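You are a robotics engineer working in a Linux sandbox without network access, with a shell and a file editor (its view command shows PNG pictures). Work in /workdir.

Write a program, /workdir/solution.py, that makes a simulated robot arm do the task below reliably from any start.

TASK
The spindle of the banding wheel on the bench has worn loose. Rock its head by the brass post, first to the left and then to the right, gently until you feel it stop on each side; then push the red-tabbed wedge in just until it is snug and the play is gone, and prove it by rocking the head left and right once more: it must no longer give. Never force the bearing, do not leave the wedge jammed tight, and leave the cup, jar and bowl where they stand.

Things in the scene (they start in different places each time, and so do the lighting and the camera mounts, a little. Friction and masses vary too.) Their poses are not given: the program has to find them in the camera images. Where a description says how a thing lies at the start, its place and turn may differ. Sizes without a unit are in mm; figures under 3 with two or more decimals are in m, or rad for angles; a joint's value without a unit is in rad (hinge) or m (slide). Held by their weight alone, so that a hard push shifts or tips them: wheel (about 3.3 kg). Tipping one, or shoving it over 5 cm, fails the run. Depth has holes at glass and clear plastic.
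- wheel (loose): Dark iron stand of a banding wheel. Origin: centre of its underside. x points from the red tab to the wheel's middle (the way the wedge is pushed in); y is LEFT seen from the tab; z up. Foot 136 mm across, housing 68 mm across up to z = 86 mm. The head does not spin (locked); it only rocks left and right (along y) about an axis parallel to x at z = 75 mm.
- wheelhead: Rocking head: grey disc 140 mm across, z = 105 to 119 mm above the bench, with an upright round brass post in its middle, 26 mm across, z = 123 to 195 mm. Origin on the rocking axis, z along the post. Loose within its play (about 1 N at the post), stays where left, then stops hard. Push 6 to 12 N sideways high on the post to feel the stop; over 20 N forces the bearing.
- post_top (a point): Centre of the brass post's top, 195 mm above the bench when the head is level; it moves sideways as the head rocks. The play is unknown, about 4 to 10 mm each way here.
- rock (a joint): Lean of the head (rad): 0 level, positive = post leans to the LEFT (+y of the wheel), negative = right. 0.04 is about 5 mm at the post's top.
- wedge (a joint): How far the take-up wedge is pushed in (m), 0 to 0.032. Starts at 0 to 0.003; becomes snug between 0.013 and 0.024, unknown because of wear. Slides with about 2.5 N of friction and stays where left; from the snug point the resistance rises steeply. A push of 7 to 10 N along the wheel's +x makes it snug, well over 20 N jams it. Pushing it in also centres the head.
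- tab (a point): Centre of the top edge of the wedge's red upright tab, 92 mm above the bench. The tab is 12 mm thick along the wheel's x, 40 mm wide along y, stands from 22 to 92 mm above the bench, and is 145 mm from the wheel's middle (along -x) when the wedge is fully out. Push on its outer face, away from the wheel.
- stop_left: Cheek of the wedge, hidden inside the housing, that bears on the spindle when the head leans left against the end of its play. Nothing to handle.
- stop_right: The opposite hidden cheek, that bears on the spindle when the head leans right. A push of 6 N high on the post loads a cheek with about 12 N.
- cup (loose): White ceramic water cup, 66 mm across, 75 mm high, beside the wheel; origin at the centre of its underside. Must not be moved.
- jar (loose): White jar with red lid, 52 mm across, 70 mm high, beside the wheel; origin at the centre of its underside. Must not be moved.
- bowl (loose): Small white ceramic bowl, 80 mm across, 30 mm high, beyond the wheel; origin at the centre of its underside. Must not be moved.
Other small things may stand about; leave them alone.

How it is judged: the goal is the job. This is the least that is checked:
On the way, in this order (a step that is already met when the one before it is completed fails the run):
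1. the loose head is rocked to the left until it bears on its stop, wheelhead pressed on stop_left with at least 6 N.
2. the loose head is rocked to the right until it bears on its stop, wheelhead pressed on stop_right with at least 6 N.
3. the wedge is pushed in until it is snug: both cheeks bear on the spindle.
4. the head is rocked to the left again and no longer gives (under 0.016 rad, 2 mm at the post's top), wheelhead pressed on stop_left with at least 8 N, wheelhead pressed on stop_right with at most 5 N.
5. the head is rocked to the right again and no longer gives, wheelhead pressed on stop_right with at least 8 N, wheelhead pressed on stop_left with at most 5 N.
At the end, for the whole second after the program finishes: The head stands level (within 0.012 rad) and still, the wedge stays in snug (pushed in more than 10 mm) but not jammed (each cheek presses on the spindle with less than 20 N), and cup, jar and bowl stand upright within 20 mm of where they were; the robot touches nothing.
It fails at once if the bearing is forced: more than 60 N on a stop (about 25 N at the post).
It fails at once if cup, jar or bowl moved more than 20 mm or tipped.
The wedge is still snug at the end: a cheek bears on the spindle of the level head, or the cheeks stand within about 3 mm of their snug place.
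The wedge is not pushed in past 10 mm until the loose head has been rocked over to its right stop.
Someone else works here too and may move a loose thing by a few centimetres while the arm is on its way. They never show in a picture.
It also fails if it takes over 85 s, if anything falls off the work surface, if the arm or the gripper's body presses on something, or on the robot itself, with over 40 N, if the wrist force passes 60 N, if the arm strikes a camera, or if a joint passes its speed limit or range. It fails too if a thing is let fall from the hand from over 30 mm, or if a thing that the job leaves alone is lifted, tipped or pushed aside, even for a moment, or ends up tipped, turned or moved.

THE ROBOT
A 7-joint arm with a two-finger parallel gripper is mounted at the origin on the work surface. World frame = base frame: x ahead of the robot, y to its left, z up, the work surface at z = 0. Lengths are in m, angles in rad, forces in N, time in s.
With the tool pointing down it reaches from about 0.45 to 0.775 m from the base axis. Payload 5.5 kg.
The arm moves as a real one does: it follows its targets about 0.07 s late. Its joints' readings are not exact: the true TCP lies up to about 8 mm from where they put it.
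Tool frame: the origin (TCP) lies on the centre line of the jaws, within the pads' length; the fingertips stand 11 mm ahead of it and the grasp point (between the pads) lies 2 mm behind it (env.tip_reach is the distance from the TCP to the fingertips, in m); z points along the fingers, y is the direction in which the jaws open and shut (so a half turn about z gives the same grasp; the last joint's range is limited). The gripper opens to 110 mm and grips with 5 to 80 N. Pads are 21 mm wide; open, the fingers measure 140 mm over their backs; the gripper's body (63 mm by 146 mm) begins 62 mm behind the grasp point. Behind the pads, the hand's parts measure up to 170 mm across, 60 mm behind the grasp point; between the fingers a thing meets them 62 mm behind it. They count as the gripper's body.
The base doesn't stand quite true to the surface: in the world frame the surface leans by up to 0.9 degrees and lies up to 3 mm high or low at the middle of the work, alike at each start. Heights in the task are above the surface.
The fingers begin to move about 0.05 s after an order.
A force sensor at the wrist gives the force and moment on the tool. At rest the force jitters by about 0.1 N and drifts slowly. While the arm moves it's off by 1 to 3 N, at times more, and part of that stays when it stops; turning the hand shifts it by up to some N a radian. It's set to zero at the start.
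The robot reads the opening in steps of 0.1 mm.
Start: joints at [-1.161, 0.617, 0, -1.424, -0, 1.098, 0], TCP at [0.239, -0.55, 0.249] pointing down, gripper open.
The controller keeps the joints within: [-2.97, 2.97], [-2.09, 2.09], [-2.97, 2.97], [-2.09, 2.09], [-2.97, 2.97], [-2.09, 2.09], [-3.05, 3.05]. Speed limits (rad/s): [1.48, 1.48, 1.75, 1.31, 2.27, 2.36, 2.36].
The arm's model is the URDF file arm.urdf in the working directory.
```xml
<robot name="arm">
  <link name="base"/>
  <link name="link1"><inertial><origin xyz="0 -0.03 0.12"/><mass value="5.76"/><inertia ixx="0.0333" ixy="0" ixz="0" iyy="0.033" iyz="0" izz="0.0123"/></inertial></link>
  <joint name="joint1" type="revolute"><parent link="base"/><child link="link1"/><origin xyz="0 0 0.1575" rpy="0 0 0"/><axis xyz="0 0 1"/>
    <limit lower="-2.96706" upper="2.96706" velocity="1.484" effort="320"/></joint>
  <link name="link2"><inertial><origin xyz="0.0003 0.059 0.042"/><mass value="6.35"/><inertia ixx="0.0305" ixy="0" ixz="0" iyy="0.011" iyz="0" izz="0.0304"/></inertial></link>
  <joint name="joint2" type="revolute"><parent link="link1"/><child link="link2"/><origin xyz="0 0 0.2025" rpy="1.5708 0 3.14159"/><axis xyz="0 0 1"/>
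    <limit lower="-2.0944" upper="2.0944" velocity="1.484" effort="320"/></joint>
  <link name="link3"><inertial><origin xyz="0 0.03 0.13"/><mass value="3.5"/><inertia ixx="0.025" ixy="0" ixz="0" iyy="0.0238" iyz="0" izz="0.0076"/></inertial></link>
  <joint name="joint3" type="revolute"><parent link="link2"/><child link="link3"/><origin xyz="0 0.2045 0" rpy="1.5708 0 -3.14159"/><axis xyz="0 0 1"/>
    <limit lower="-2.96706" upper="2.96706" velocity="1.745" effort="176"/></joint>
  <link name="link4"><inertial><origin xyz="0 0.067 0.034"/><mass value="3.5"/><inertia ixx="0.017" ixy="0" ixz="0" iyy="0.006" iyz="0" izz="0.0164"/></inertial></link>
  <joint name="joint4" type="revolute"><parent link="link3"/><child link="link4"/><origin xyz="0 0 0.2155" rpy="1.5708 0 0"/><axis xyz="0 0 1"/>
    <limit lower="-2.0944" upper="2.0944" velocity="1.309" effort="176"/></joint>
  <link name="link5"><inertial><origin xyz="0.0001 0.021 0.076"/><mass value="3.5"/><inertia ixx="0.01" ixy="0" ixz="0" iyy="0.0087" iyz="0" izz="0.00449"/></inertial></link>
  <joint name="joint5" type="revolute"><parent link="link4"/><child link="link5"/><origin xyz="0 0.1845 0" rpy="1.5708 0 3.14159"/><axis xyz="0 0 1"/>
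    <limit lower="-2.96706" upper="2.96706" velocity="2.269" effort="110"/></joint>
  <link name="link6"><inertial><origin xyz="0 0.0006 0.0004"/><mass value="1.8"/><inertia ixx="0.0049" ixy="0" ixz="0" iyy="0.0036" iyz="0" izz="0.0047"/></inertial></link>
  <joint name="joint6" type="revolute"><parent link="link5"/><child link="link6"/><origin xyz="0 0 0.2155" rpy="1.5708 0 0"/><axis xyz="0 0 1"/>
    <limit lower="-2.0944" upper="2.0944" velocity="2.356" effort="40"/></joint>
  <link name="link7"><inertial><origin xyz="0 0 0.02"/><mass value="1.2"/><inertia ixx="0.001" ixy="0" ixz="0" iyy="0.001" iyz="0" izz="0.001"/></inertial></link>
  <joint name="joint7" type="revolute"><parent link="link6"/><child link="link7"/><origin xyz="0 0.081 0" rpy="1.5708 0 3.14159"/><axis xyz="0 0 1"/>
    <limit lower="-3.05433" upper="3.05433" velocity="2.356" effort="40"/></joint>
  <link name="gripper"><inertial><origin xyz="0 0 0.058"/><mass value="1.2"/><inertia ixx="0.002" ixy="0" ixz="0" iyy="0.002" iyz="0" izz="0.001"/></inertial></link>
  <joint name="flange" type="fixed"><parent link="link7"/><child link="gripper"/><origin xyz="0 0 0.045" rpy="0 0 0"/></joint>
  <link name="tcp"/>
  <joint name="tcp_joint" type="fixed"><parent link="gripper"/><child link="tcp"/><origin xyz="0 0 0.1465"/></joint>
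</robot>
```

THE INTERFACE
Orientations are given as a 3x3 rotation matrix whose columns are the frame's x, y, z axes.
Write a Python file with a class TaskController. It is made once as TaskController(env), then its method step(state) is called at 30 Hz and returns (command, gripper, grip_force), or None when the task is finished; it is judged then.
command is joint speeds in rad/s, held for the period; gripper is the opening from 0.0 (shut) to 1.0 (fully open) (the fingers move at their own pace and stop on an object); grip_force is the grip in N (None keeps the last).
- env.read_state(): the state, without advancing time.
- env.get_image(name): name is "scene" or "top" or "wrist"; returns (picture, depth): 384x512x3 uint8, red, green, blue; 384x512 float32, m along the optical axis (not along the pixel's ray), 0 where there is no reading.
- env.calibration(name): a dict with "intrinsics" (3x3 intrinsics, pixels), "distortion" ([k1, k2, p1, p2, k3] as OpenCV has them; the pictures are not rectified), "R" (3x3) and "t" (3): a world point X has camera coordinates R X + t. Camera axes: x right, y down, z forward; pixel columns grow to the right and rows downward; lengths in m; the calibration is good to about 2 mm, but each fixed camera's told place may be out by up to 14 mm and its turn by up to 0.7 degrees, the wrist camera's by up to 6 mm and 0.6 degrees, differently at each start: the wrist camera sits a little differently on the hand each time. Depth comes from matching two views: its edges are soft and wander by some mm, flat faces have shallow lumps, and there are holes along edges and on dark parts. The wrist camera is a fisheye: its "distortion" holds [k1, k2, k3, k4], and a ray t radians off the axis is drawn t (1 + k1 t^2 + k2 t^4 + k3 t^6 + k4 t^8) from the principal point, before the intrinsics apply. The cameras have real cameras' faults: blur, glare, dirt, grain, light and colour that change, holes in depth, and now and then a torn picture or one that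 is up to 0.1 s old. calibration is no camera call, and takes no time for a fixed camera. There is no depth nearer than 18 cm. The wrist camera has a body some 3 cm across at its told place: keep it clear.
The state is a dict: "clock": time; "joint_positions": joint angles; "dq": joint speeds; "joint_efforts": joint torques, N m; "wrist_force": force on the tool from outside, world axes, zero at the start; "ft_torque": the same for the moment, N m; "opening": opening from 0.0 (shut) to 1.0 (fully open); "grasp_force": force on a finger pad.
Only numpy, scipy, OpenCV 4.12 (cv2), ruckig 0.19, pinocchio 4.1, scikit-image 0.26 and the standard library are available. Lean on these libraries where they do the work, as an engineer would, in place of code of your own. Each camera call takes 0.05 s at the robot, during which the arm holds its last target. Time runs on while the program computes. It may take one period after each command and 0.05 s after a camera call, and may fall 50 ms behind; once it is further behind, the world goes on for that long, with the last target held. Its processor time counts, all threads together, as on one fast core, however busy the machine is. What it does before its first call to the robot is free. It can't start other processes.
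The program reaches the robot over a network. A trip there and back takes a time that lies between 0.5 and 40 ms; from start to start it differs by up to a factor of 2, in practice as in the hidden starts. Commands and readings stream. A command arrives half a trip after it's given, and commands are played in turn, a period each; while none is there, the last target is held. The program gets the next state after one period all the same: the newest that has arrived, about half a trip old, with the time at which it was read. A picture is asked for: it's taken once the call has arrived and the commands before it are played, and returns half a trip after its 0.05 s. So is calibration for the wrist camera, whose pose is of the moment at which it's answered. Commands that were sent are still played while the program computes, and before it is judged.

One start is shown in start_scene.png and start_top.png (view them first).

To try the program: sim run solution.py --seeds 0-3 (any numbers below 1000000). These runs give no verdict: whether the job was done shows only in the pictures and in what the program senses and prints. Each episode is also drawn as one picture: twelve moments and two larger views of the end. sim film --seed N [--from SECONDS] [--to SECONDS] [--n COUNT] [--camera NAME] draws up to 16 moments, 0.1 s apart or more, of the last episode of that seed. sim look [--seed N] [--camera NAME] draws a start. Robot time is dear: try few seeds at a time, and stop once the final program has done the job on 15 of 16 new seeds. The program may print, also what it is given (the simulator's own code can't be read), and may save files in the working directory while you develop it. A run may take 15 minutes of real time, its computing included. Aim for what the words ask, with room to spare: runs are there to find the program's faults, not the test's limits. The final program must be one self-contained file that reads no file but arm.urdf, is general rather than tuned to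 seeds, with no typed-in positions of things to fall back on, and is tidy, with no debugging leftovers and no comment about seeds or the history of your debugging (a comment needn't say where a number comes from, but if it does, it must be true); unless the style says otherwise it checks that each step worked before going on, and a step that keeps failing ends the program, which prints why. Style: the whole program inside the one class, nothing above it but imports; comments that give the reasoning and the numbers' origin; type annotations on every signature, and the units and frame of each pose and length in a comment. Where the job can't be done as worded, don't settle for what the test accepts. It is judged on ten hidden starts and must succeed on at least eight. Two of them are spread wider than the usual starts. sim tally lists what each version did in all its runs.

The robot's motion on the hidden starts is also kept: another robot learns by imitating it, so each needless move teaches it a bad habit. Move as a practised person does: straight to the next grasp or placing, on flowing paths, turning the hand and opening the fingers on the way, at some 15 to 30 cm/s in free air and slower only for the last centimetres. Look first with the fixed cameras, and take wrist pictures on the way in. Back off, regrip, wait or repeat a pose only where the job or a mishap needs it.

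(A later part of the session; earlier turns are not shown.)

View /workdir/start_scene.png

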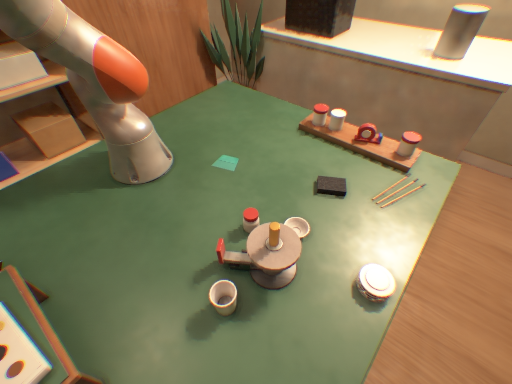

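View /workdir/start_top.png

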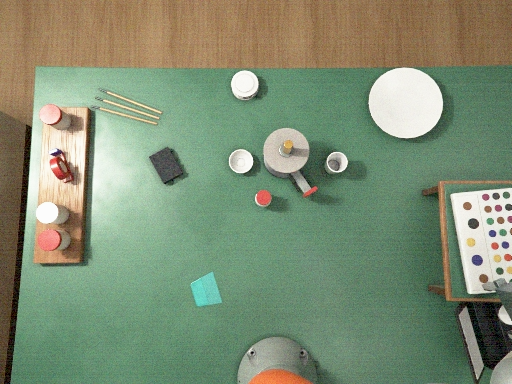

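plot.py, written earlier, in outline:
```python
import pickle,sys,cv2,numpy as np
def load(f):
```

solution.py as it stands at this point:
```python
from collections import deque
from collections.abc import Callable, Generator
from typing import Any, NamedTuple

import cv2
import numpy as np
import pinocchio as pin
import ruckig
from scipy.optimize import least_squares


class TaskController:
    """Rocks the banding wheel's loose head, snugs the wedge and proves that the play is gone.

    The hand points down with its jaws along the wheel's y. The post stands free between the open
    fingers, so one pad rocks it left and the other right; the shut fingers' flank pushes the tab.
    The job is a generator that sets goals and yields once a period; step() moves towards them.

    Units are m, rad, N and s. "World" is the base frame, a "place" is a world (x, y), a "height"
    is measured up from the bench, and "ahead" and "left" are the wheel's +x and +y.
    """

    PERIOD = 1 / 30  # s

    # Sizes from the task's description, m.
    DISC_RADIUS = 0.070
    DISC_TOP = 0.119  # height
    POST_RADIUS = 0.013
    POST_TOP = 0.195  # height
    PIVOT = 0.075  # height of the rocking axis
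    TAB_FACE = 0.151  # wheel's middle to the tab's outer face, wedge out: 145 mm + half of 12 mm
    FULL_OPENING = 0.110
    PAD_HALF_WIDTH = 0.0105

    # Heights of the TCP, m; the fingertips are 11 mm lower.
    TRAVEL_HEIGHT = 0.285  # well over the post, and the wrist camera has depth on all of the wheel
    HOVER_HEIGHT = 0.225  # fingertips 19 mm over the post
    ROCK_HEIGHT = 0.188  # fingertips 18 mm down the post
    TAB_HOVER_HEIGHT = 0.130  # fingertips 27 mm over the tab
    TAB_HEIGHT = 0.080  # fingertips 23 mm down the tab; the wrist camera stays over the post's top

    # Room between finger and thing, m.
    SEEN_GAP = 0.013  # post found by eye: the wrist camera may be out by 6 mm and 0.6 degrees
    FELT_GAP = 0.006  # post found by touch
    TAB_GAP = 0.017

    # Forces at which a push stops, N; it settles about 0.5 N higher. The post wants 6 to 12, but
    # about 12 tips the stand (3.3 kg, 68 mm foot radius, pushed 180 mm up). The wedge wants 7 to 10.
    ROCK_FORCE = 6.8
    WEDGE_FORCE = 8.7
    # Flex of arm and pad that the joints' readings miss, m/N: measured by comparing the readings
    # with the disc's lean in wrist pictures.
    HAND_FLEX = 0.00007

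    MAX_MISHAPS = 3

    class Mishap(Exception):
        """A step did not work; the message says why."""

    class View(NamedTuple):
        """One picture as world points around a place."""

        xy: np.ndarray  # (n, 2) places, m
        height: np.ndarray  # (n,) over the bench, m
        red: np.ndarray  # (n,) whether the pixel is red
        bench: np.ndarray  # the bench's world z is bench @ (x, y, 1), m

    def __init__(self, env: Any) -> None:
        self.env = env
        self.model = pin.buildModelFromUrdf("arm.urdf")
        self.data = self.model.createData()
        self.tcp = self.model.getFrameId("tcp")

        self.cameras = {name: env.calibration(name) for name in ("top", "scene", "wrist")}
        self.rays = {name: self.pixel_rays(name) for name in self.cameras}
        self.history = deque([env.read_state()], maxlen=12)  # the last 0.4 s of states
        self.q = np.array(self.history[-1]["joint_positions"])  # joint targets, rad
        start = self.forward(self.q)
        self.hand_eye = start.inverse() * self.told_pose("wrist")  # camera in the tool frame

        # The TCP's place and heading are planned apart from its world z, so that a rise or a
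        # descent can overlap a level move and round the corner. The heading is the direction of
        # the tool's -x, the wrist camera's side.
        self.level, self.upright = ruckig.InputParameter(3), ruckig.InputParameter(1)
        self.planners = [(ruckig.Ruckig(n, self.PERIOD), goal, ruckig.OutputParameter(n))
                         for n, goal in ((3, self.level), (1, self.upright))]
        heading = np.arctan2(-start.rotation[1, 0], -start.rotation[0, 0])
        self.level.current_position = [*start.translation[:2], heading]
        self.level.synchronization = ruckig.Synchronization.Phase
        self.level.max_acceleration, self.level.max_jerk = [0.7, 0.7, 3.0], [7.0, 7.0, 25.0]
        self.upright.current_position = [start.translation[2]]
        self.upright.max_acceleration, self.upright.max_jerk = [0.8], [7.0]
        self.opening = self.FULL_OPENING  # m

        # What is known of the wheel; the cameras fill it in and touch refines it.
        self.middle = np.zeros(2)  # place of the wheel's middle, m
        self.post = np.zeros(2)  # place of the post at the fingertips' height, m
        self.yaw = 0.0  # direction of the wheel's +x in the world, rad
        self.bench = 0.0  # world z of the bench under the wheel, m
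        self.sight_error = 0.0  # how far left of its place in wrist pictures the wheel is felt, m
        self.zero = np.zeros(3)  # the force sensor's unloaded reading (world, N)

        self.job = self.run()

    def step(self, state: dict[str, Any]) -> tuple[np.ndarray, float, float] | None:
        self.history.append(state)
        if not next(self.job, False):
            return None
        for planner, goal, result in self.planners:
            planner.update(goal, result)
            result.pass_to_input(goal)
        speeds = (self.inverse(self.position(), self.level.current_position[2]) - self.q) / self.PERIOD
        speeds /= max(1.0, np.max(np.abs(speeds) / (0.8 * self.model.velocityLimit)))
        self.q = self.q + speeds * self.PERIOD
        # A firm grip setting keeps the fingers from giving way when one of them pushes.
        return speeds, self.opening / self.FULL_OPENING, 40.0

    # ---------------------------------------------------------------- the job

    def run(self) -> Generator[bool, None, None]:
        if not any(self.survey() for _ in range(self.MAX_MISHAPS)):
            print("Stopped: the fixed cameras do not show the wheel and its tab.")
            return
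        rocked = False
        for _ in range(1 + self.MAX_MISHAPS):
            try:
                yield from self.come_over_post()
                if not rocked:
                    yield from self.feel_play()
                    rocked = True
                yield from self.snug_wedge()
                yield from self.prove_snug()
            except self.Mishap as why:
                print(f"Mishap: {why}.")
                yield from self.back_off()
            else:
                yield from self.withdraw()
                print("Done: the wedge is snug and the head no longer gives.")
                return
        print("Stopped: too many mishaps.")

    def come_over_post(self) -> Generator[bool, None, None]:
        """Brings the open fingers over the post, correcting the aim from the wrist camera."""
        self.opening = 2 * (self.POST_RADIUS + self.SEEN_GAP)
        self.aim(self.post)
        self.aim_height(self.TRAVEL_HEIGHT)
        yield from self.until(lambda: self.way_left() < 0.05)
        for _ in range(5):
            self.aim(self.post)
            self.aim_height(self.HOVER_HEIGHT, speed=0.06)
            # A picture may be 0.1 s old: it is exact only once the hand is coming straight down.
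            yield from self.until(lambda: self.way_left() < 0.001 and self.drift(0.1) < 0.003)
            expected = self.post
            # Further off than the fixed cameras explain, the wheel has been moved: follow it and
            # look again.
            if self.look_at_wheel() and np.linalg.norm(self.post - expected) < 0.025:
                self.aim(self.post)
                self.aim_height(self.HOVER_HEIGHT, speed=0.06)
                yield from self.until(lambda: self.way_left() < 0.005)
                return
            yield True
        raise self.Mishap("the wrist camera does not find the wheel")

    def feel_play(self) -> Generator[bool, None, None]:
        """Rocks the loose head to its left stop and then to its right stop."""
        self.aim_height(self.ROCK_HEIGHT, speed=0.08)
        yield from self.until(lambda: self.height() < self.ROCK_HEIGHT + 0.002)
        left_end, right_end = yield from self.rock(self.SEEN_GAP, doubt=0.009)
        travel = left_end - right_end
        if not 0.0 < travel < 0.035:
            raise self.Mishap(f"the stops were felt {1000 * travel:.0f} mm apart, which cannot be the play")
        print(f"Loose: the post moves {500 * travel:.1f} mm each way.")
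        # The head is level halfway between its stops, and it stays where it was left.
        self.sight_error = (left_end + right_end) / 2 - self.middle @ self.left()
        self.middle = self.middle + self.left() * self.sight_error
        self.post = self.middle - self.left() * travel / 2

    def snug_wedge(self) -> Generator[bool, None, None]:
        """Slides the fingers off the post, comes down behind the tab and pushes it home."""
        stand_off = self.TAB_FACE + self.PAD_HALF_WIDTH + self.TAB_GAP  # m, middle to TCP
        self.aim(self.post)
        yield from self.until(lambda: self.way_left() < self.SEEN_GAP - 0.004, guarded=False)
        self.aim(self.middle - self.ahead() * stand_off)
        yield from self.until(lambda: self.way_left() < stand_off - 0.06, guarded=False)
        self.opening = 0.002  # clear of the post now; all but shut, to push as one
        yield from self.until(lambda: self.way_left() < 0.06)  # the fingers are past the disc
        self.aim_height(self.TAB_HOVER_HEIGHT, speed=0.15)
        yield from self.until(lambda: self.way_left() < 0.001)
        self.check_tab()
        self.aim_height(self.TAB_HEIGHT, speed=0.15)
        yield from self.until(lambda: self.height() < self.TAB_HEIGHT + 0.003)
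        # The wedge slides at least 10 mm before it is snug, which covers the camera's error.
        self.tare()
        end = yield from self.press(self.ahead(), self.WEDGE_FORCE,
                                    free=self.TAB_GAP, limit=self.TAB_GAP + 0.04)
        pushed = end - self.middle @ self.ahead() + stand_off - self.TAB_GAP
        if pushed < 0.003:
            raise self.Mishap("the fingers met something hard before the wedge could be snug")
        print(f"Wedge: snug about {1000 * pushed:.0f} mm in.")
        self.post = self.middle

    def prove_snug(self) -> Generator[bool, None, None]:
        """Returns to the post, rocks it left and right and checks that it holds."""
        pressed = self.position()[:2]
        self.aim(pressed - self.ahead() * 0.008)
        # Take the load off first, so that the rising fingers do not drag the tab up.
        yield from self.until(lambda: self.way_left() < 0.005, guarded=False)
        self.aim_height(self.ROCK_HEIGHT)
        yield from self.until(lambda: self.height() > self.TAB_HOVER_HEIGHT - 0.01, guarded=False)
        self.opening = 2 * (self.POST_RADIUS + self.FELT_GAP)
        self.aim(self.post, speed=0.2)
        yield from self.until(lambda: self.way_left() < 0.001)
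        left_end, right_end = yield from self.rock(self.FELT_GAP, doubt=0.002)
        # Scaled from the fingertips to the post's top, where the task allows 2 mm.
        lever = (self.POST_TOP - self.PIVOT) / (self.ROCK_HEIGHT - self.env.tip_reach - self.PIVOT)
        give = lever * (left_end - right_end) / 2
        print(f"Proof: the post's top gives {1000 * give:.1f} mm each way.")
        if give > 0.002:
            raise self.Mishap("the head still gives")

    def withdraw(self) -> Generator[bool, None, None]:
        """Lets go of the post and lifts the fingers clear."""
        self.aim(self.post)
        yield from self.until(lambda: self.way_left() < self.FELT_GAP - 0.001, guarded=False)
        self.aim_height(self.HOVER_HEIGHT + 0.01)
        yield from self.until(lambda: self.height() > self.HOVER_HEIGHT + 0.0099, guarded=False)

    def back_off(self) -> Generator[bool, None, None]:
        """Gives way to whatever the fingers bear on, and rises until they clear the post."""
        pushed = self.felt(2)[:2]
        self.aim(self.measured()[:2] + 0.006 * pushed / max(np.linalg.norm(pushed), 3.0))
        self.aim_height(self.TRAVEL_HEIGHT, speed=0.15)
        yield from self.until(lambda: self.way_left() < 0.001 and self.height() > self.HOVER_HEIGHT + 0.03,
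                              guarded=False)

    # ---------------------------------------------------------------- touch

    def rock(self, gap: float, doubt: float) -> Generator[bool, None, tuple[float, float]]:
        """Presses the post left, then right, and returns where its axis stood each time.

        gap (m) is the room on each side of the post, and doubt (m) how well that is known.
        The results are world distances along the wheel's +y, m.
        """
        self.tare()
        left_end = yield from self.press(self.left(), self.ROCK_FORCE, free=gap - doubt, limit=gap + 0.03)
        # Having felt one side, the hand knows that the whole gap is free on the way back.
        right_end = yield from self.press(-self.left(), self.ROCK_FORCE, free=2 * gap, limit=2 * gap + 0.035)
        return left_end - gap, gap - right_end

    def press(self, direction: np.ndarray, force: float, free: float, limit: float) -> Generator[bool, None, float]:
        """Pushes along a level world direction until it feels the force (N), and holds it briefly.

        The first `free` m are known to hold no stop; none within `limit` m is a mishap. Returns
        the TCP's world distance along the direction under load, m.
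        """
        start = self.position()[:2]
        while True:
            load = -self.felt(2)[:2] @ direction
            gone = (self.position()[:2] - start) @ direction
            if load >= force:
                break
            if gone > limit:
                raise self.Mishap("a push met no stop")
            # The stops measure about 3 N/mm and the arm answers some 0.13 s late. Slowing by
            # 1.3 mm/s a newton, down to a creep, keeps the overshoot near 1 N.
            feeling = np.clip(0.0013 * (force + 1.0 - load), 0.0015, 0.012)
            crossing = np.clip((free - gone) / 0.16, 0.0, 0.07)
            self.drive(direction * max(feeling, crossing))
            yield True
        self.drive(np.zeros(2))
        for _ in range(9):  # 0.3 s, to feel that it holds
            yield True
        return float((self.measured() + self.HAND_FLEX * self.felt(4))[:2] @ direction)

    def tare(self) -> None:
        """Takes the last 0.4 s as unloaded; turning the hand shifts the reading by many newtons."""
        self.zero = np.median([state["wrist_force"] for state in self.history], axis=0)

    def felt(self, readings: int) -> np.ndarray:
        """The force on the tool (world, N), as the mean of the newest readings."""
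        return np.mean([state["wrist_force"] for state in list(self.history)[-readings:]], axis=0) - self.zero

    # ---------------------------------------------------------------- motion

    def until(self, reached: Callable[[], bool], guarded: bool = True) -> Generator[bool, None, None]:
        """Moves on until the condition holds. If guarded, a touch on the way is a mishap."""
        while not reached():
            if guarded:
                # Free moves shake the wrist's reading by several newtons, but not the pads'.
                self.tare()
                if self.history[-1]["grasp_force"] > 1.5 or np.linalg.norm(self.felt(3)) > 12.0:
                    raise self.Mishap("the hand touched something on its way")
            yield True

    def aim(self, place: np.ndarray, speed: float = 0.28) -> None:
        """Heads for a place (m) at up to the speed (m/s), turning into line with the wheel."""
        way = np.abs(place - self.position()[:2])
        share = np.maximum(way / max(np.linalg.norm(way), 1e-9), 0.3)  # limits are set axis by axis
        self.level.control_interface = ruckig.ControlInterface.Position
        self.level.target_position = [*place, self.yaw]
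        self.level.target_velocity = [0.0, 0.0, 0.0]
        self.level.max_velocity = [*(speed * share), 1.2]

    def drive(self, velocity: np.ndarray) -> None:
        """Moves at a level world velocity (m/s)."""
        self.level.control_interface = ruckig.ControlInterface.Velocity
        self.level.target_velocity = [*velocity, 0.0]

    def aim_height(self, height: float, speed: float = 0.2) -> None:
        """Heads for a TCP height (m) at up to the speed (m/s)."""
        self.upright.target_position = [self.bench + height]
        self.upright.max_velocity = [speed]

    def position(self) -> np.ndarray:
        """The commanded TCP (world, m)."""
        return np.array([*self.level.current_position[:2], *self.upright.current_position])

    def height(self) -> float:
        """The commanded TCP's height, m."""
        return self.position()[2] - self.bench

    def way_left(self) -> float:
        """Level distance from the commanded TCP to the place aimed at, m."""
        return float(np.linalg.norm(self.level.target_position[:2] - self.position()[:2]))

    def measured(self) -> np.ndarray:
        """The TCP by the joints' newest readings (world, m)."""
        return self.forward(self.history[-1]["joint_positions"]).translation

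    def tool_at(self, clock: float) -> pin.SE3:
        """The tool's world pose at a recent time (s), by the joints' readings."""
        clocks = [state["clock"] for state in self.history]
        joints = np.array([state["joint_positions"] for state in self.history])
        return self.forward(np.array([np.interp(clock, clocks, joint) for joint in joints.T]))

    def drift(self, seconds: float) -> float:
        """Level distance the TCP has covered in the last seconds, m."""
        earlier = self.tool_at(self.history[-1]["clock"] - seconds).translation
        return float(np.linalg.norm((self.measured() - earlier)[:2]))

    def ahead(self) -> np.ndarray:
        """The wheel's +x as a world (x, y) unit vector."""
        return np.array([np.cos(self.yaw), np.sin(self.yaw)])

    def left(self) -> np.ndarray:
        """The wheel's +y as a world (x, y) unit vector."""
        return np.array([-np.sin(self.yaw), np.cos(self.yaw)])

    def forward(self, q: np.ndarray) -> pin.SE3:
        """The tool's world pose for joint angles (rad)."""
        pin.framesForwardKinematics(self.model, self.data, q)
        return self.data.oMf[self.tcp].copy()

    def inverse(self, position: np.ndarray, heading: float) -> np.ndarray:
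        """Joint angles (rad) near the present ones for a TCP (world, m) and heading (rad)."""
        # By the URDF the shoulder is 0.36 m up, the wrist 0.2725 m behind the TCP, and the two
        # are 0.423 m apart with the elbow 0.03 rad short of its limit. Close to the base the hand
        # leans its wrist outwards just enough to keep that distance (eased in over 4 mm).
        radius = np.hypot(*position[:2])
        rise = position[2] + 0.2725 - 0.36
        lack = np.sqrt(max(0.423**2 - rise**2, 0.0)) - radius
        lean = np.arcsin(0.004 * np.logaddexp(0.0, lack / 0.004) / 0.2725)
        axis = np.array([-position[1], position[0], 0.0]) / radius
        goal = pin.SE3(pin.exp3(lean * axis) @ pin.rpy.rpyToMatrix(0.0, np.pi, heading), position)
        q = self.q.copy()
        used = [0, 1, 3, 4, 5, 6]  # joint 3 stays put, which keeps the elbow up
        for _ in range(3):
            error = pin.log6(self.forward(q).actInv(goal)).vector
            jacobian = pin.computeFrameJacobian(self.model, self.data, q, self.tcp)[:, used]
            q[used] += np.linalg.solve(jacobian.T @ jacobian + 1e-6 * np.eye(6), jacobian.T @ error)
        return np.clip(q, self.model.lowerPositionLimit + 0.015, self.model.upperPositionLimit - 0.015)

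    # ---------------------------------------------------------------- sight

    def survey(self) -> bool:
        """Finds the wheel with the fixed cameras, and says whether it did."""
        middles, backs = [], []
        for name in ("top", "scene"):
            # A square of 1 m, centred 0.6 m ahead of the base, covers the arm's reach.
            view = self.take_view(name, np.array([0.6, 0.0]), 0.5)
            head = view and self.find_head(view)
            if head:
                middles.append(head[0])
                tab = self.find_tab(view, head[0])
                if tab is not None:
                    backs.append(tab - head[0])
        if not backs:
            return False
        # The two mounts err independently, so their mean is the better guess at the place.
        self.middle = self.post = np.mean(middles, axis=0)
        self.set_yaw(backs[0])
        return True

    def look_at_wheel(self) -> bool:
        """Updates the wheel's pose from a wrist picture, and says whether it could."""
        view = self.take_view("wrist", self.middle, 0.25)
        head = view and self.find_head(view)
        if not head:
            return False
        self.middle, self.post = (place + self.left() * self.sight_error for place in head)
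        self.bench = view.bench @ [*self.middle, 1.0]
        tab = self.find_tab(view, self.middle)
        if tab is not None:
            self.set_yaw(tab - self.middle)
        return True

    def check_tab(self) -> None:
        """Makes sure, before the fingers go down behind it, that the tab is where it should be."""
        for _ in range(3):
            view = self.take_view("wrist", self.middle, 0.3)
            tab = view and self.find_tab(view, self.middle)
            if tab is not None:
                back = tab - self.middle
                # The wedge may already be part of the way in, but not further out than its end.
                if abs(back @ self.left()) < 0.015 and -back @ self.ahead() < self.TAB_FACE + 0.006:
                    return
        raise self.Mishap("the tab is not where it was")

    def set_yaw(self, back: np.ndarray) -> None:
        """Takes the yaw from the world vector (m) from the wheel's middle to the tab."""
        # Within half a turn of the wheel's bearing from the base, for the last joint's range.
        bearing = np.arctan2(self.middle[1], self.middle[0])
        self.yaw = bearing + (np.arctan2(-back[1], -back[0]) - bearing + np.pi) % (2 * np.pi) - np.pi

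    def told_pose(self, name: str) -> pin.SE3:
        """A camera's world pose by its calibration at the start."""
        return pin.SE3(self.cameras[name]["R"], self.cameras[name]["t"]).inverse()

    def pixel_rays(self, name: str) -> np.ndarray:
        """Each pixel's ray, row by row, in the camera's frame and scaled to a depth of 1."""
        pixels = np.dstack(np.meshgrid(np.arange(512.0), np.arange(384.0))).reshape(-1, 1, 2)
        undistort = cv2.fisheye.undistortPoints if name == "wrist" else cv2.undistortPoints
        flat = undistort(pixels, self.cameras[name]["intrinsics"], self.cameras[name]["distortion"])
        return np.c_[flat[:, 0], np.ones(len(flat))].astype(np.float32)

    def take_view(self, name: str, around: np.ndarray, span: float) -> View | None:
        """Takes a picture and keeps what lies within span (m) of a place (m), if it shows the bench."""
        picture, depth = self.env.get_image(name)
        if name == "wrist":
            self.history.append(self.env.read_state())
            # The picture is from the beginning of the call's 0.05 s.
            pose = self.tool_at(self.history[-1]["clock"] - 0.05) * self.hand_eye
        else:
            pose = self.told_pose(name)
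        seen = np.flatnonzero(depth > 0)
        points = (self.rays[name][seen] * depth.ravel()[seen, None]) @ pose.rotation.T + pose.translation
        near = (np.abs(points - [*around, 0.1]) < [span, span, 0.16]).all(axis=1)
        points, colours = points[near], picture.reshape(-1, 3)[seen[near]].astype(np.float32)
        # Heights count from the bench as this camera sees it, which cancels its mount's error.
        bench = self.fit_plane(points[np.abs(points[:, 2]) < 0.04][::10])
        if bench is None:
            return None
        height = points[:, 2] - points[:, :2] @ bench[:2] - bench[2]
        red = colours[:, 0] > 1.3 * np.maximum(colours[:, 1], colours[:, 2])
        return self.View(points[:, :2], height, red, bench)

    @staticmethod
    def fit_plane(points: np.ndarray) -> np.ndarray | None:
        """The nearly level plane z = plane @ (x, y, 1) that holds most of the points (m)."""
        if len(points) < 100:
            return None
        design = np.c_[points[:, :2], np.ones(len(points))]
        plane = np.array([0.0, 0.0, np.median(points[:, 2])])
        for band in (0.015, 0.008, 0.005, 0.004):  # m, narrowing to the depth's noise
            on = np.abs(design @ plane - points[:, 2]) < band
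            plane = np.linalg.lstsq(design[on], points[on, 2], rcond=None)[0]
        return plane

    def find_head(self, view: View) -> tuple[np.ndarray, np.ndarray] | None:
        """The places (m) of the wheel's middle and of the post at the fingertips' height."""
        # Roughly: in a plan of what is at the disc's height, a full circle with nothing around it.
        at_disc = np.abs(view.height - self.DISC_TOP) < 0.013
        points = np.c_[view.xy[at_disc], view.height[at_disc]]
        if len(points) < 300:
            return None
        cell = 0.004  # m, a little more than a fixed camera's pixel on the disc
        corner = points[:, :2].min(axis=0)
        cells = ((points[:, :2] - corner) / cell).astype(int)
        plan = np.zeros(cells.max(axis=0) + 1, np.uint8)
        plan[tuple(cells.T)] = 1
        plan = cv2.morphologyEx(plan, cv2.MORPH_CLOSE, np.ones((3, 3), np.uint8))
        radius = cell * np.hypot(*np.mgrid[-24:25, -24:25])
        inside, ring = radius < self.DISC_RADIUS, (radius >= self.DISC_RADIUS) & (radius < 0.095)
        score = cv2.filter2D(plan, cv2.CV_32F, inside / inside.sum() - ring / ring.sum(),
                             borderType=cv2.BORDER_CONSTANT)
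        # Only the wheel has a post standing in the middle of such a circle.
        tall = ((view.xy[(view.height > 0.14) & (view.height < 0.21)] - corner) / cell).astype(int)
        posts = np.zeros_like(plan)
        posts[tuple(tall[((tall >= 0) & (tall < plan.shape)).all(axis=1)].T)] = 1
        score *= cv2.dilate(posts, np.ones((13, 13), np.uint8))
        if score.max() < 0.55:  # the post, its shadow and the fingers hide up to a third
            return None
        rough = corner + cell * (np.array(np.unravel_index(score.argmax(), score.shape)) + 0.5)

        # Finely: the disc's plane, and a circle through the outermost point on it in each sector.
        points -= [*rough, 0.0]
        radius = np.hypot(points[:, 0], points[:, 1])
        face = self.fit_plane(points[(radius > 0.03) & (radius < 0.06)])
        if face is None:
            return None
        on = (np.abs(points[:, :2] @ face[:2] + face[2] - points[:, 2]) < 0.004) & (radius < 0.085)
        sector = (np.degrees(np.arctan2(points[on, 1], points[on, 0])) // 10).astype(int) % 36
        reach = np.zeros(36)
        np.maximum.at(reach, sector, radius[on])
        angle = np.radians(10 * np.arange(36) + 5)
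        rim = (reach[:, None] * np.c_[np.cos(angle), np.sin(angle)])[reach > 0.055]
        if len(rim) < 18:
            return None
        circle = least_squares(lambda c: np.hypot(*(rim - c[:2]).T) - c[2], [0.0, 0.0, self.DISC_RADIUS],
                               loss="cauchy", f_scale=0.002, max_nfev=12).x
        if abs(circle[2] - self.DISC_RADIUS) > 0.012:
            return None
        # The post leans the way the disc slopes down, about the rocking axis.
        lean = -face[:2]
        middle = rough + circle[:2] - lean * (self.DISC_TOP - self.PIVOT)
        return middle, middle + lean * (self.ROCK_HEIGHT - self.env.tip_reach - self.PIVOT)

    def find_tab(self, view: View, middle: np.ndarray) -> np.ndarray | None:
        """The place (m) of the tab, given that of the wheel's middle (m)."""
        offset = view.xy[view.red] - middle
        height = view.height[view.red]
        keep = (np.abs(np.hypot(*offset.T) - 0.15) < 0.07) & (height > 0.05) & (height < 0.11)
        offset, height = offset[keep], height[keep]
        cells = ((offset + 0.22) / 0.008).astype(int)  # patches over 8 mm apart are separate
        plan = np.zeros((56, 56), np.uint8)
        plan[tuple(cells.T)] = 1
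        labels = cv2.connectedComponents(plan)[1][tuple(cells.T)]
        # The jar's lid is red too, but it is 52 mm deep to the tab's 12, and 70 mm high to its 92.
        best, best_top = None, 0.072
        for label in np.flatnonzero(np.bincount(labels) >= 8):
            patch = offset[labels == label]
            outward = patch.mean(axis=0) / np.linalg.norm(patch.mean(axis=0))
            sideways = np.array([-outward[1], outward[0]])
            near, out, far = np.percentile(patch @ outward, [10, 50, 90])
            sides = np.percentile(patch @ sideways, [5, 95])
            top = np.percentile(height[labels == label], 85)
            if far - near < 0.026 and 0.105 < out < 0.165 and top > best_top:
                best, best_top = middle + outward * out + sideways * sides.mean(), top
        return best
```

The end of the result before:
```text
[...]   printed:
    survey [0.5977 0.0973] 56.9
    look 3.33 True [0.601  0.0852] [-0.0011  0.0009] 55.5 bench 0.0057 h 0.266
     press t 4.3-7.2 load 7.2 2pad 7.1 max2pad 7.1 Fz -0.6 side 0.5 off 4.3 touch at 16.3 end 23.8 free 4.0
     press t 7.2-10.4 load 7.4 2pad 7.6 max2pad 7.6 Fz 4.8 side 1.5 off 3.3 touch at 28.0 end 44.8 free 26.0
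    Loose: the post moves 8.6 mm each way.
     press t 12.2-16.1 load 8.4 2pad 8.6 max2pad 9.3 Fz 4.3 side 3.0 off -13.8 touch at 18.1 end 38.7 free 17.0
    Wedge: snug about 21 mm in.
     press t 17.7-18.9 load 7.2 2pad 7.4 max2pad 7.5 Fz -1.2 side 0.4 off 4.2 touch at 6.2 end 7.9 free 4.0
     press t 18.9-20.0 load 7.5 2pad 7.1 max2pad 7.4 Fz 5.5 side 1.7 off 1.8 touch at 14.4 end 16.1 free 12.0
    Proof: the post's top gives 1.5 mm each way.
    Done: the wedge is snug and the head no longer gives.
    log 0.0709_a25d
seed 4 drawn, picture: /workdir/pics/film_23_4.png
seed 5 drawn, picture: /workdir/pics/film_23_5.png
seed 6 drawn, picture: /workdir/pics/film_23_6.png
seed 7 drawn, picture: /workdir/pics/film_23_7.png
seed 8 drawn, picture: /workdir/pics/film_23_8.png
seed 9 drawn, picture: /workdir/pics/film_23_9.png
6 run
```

```bash
cd /workdir; cat > chk.py <<'E'
from plot import *
import glob,os,pinocchio as pin
m=pin.buildModelFromUrdf('arm.urdf');da=m.createData()
for f in sorted(glob.glob('data/r_*'),key=os.path.getmtime)[-int(sys.argv[1]):]:
    d,g=load(f);t=g('clock');dq=abs(g('dq'))/m.velocityLimit;i,j=np.unravel_index(dq.argmax(),dq.shape)
    best=9;lean=0
    for q in g('joint_positions'):
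        pin.framesForwardKinematics(m,da,q);T=da.oMf[m.getFrameId('tcp')].homogeneous;c=(T@d['he'])[:3,3]
        best=min(best,np.hypot(max(np.linalg.norm(c[:2]-d['centre'])-.013,0),max(c[2]-.195,0)));lean=max(lean,np.degrees(np.arccos(-T[2,2].clip(-1,1))))
    print(f,'speed %.2f j%d t %.1f'%(dq.max(),j+1,t[i]),'q4min %.3f'%g('joint_positions')[:,3].min(),'cam-post %.0f mm'%(best*1e3),'lean %.1f'%lean)
E
python chk.py 11; python plot.py data/r_0.0492_8806*; sim film --seed 4 --from 9.8 --to 17.5 --n 12
```

View /workdir/p.png

View /workdir/pics/film_23_8.png

```text
data/r_0.0501_a9c3.pkl speed 0.64 j4 t 9.9 q4min -2.059 cam-post 51 mm lean 4.2
data/r_0.0357_8758.pkl speed 0.66 j4 t 10.2 q4min -2.058 cam-post 45 mm lean 2.7
data/r_0.0790_0b03.pkl speed 0.41 j1 t 1.9 q4min -1.852 cam-post 46 mm lean 0.1
data/r_0.0626_1bab.pkl speed 0.41 j1 t 1.9 q4min -1.849 cam-post 208 mm lean 0.1
data/r_0.0510_32eb.pkl speed 0.71 j4 t 11.1 q4min -1.824 cam-post 51 mm lean 0.1
data/r_0.0626_28a4.pkl speed 0.55 j4 t 10.6 q4min -2.055 cam-post 48 mm lean 1.2
data/r_0.0492_8806.pkl speed 0.80 j4 t 11.0 q4min -1.800 cam-post 51 mm lean 0.1
data/r_0.0562_4f62.pkl speed 0.76 j4 t 10.7 q4min -1.733 cam-post 51 mm lean 0.1
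data/r_0.0292_3fcd.pkl speed 0.62 j4 t 10.8 q4min -1.613 cam-post 49 mm lean 0.1
data/r_0.0167_43eb.pkl speed 0.52 j4 t 3.2 q4min -1.788 cam-post 52 mm lean 0.1
data/r_0.0709_a25d.pkl speed 0.40 j4 t 2.9 q4min -1.828 cam-post 51 mm lean 0.1
picture: /workdir/pics/part_0_4.png
```

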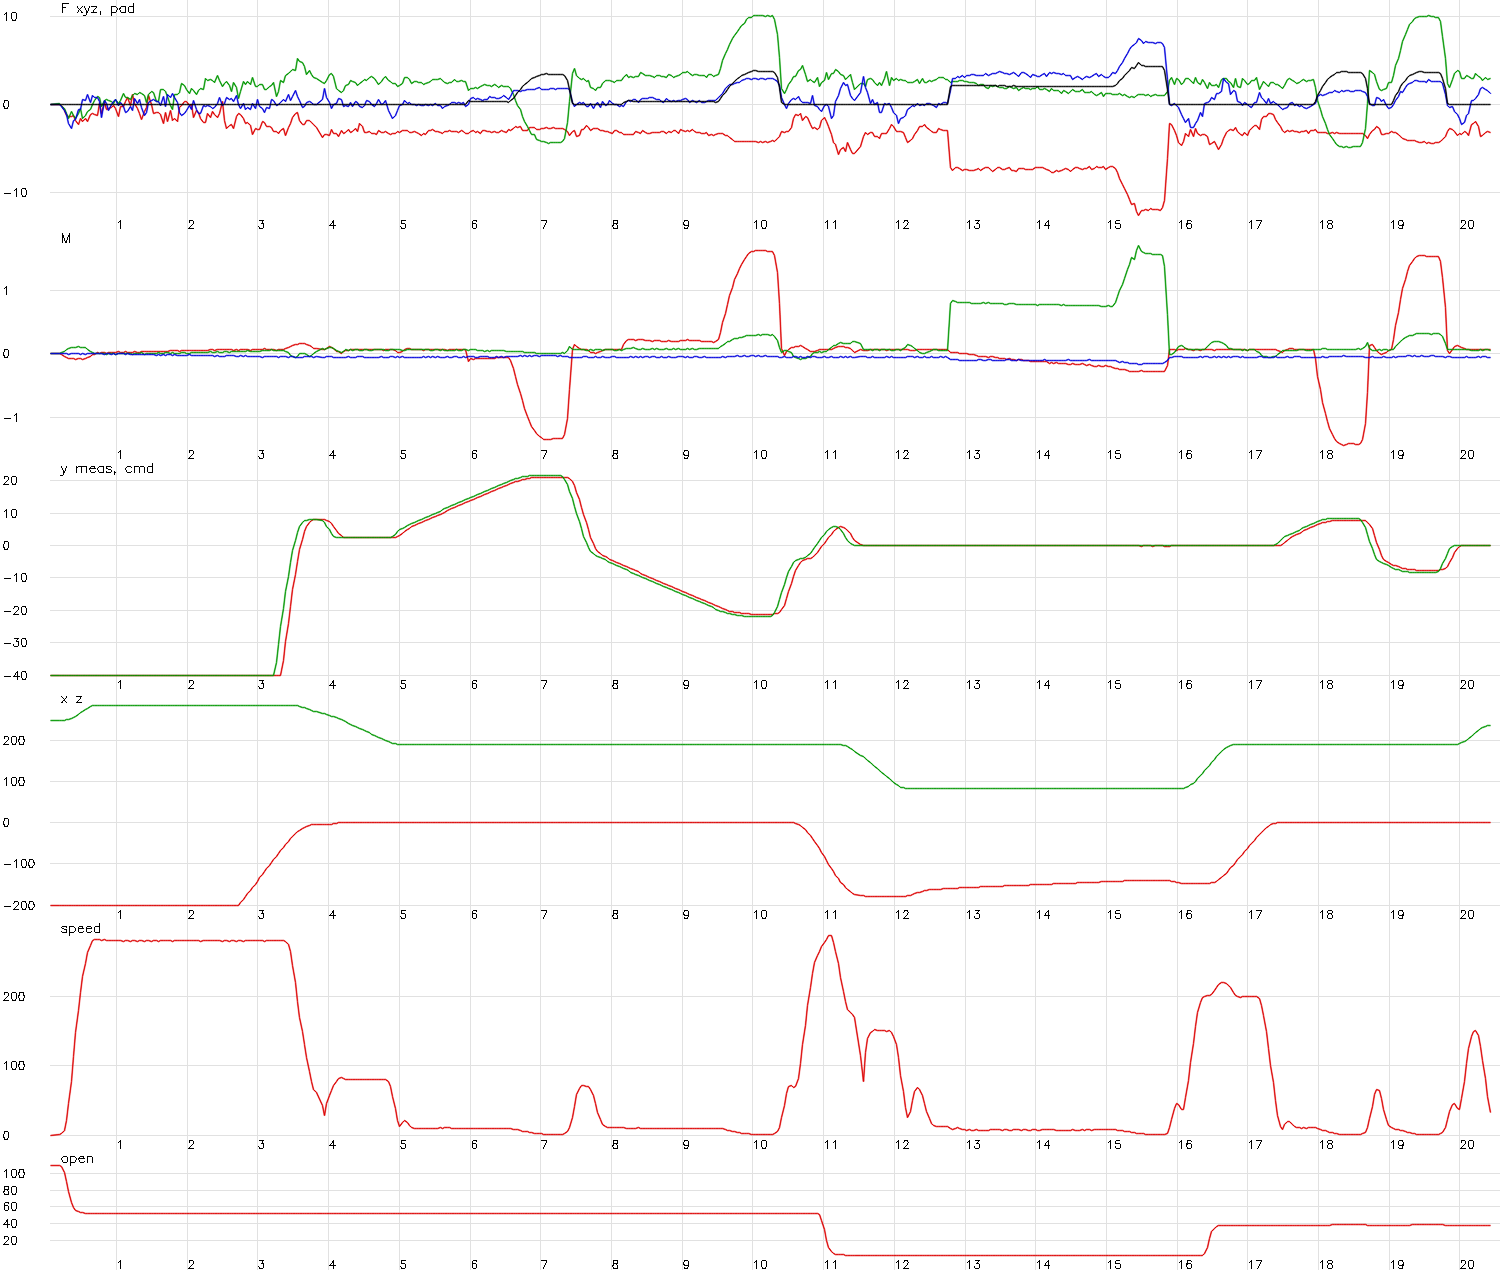

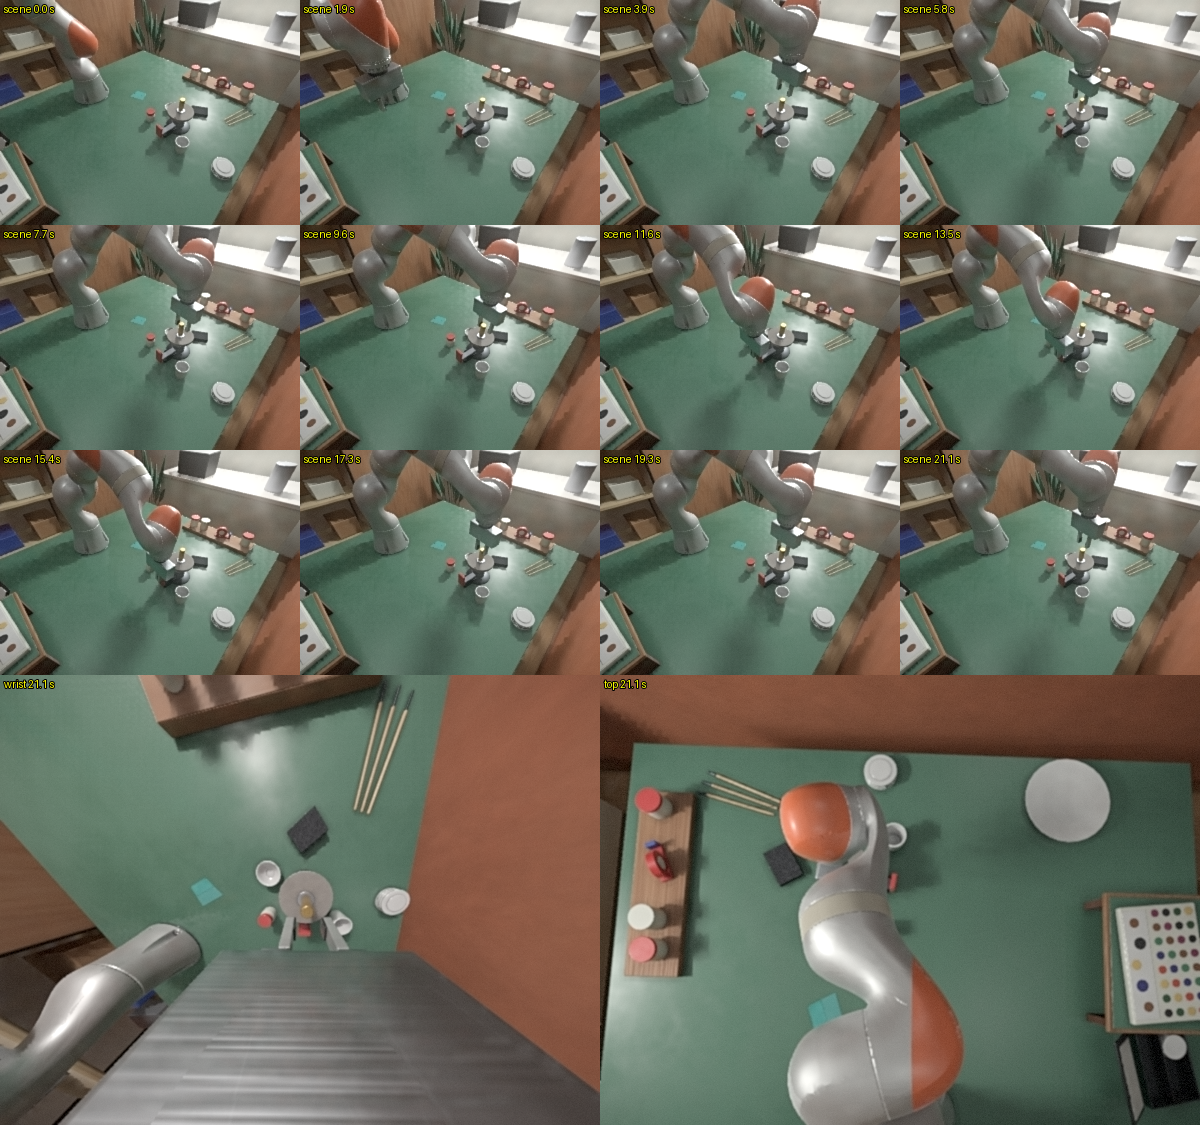

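```bash
cd /workdir; python - <<'E'
s=open('solution.py').read()
def rep(a,b):
    global s
    assert s.count(a)==1,a
    s=s.replace(a,b)
rep("""        speeds = (self.inverse(self.position(), self.level.current_position[2]) - self.q) / self.PERIOD
""","""        x, y, heading = self.level.current_position
        speeds = (self.inverse(np.array([x, y, *self.upright.current_position]), heading) - self.q) / self.PERIOD
""")
rep("""        return np.array([*self.level.current_position[:2], *self.upright.current_position])
""","""        return self.forward(self.q).translation
""")
rep("""        # The head is level halfway between its stops, and it stays where it was left.
""","""        # The head is level halfway between its stops.
""")
rep("""        self.post = self.middle - self.left() * travel / 2
""","""        self.post = self.middle - self.left() * travel / 2  # it stays where it was left
""")
rep("""        self.aim(self.post)
        yield from self.until(lambda: self.way_left() < self.SEEN_GAP - 0.004, guarded=False)
        self.aim(self.middle - self.ahead() * stand_off)
""","""        self.aim(self.middle - self.ahead() * stand_off, speed=0.22)
""")
rep("""        self.post = self.middle

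""","""        self.post = self.middle  # the wedge has centred the head
        yield from self.let_go(self.ahead())

""")
rep("""        pressed = self.position()[:2]
        self.aim(pressed - self.ahead() * 0.008)
        # Take the load off first, so that the rising fingers do not drag the tab up.
        yield from self.until(lambda: self.way_left() < 0.005, guarded=False)
""","")
rep("""        \"\"\"Lets go of the post and lifts the fingers clear.\"\"\"
        self.aim(self.post)
        yield from self.until(lambda: self.way_left() < self.FELT_GAP - 0.001, guarded=False)
""","""        \"\"\"Lifts the fingers clear of the post.\"\"\"
""")
rep("""        return left_end - gap, gap - right_end
""","""        yield from self.let_go(-self.left())
        return left_end - gap, gap - right_end
""")
rep("""    def tare(self) -> None:""","""    def let_go(self, direction: np.ndarray) -> Generator[bool, None, None]:
        \"\"\"Eases off a push along the world direction, so that the next move drags nothing along.\"\"\"
        self.aim(self.position()[:2] - 0.007 * direction)  # m; the load has bent things by about 3 mm
        yield from self.until(lambda: self.way_left() < 0.002, guarded=False)

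    def tare(self) -> None:""")
rep("""        # By the URDF the shoulder is 0.36 m up, the wrist 0.2725 m behind the TCP, and the two
        # are 0.423 m apart with the elbow 0.03 rad short of its limit. Close to the base the hand
        # leans its wrist outwards just enough to keep that distance (eased in over 4 mm).
""","""        # By the URDF the shoulder is 0.36 m up and the wrist 0.2725 m behind the TCP. The two are
        # 0.423 m apart with the elbow 0.03 rad short of its limit, and 0.795 m with it bent 0.5 rad.
        # The hand leans, out or in, just enough to stay within that span (eased in over 4 mm).
""")
rep("""        lack = np.sqrt(max(0.423**2 - rise**2, 0.0)) - radius
        lean = np.arcsin(0.004 * np.logaddexp(0.0, lack / 0.004) / 0.2725)
""","""        nearest, furthest = np.sqrt(np.array([0.423, 0.795])**2 - rise**2)
        too_near, too_far = 0.004 * np.logaddexp(0.0, np.array([nearest - radius, radius - furthest]) / 0.004)
        lean = np.arcsin((too_near - too_far) / 0.2725)
""")
rep("""            # The stops measure about 3 N/mm and the arm answers some 0.13 s late. Slowing by
            # 1.3 mm/s a newton, down to a creep, keeps the overshoot near 1 N.
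""","""            # The stops measure 3 to 4 N/mm and the arm answers about 0.1 s late. Slowing by
            # 1.3 mm/s a newton, down to a creep, keeps the overshoot under about 1 N.
""")
rep("  # the post, its shadow and the fingers hide up to a third","  # a whole disc would score 1; the post and the fingers hide some")
rep("it settles about 0.5 N higher","it peaks about 0.5 N higher")
open('solution.py','w').write(s)
E
cat > hook3.py <<'E'

_B3=TaskController
class TaskController(_B3):
    n=0
    def survey(self):
        r=super().survey(); self.middle=self.post=self.middle+[0.03,-0.03]; return r
    def snug_wedge(self):
        self.n+=1
        if self.n==1: self.middle=self.middle+self.left()*0.03; self.post=self.middle
        if self.n==2:
            p=self.press
            def short(direction,force,free,limit):
                try: yield from p(direction,force,free,0.028)
                except self.Mishap: pass
                self.drive(np.zeros(2))
                for _ in range(9): yield True
                return float(self.measured()[:2]@direction)
            self.press=short
            yield from super().snug_wedge()
            del self.press
            return
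        if self.n==1:
            self.aim_height(.24); yield from self.until(lambda:self.height()>.22,guarded=False)
        yield from super().snug_wedge()
E
sed -i 's/<45/<80/' hook.py
cat solution.py hook.py hook3.py > dev3.py; sim run dev3.py --seeds 6
python - <<'E'
import pickle,glob,numpy as np
from solution import TaskController as T
d=pickle.load(open(glob.glob('data/p_*')[0],'rb'))
class E:
    tip_reach=.011
    def calibration(s,n):return d[n+'_cal']
    def read_state(s):return d['state']
    def get_image(s,n):return np.zeros((384,512,3),'u1'),d[n][0][1]*k
for k in (0,1):
    c=T(E());print(c.step(d['state']))
for r in (.33,.4,.6,.78,.82):
  for z in(.08,.19,.285):
    c=T(E());c.q=np.array([0,.6,0,-1.4,0,1.1,0.])
    for _ in range(10):c.q=c.inverse(np.array([r,0,z]),.3)
    P=c.forward(c.q);print(r,z,c.q.round(2),np.abs(P.translation-[r,0,z]).max().round(4),np.degrees(np.arccos(-P.rotation[2,2].clip(-1,1))).round(1))
E
```

```text
seed 6: ran (37.77 s, 0.06 s of it while the program computed)
  peaks (forces smoothed over 0.04 s; joint_speed as a share of its limit): {'wrist_N': 10.17, 'joint_speed': 0.69}
  printed:
    survey [0.7084 0.0297] 41.2
    look 3.31 True [0.7114 0.0237] [-0.0009  0.0011] 44.7 bench 0.0091 h 0.267
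    look 3.96 True [0.7117 0.0237] [-0.0009  0.0013] 39.8 bench 0.0092 h 0.234
     press t 4.6-7.5 load 7.2 2pad 7.0 max2pad 7.1 Fz -0.2 side 0.9 off 2.9 touch at 15.1 end 23.3 free 4.0
     press t 7.5-10.8 load 7.3 2pad 7.6 max2pad 7.6 Fz 3.6 side 1.7 off 5.4 touch at 28.4 end 46.4 free 26.0
    Loose: the post moves 9.4 mm each way.
    Mishap: the tab is not where it was.
    look 14.60 True [0.7108 0.026 ] [ 0.0045 -0.0055] 40.6 bench 0.0052 h 0.275
    look 15.25 True [0.7101 0.0253] [ 0.0045 -0.0054] 40.7 bench 0.0091 h 0.239
    Wedge: snug about 11 mm in.
     press t 20.9-22.7 load 7.1 2pad 7.5 max2pad 7.5 Fz -0.1 side 0.7 off 4.4 touch at 1.3 end 12.6 free 4.0
     press t 22.7-25.0 load 7.2 2pad 7.4 max2pad 7.5 Fz 4.4 side 2.6 off 5.9 touch at 14.7 end 26.1 free 12.0
    Proof: the post's top gives 7.4 mm each way.
    Mishap: the head still gives.
    look 26.28 True [0.7095 0.0258] [ 0.0026 -0.0033] 40.5 bench 0.0066 h 0.281
     press t 28.2-31.9 load 8.6 2pad 8.3 max2pad 8.7 Fz 5.3 side 0.5 off -9.8 touch at 28.5 end 42.1 free 17.0
    Wedge: snug about 25 mm in.
     press t 33.5-34.6 load 7.2 2pad 6.8 max2pad 6.8 Fz -0.9 side 0.8 off 0.1 touch at 5.2 end 6.6 free 4.0
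     press t 34.6-35.7 load 7.3 2pad 7.3 max2pad 7.4 Fz 4.1 side 2.5 off 6.1 touch at 14.1 end 15.9 free 12.0
    Proof: the post's top gives 1.3 mm each way.
    Done: the wedge is snug and the head no longer gives.
    log 0.0292_6326
seed 6 drawn, picture: /workdir/pics/film_24_6.png
1 run
Stopped: the fixed cameras do not show the wheel and its tab.
None
Stopped: the fixed cameras do not show the wheel and its tab.
None
0.33 0.08 [-0.    0.64  0.   -2.06 -0.    0.79 -0.3 ] 0.0 19.9
0.33 0.19 [-0.    0.36  0.   -2.07 -0.    1.01 -0.3 ] 0.0 17.2
0.33 0.285 [-0.    0.1   0.   -2.06 -0.    1.14 -0.3 ] 0.0 9.3
0.4 0.08 [-0.    0.6   0.   -2.06 -0.    0.57 -0.3 ] 0.0 4.8
0.4 0.19 [-0.    0.34  0.   -2.06 -0.    0.78 -0.3 ] 0.0 2.2
0.4 0.285 [-0.    0.15  0.   -1.99 -0.    1.   -0.3 ] 0.0 0.0
0.6 0.08 [ 0.    0.86  0.   -1.5  -0.    0.79 -0.3 ] 0.0 0.0
0.6 0.19 [ 0.    0.69  0.   -1.47 -0.    0.98 -0.3 ] 0.0 0.0
0.6 0.285 [ 0.    0.58  0.   -1.38 -0.    1.18 -0.3 ] 0.0 0.0
0.78 0.08 [ 0.    1.27  0.   -0.63  0.    1.24 -0.3 ] 0.0 0.0
0.78 0.19 [ 0.    1.16  0.   -0.58  0.    1.4  -0.3 ] 0.0 0.1
0.78 0.285 [ 0.    1.08  0.   -0.5   0.    1.53 -0.3 ] 0.0 2.2
0.82 0.08 [ 0.    1.34  0.   -0.5   0.    1.21 -0.3 ] 0.0 5.3
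0.82 0.19 [ 0.    1.2   0.   -0.5   0.    1.33 -0.3 ] 0.0 6.7
0.82 0.285 [ 0.    1.08  0.   -0.51  0.    1.37 -0.3 ] 0.0 10.6
```

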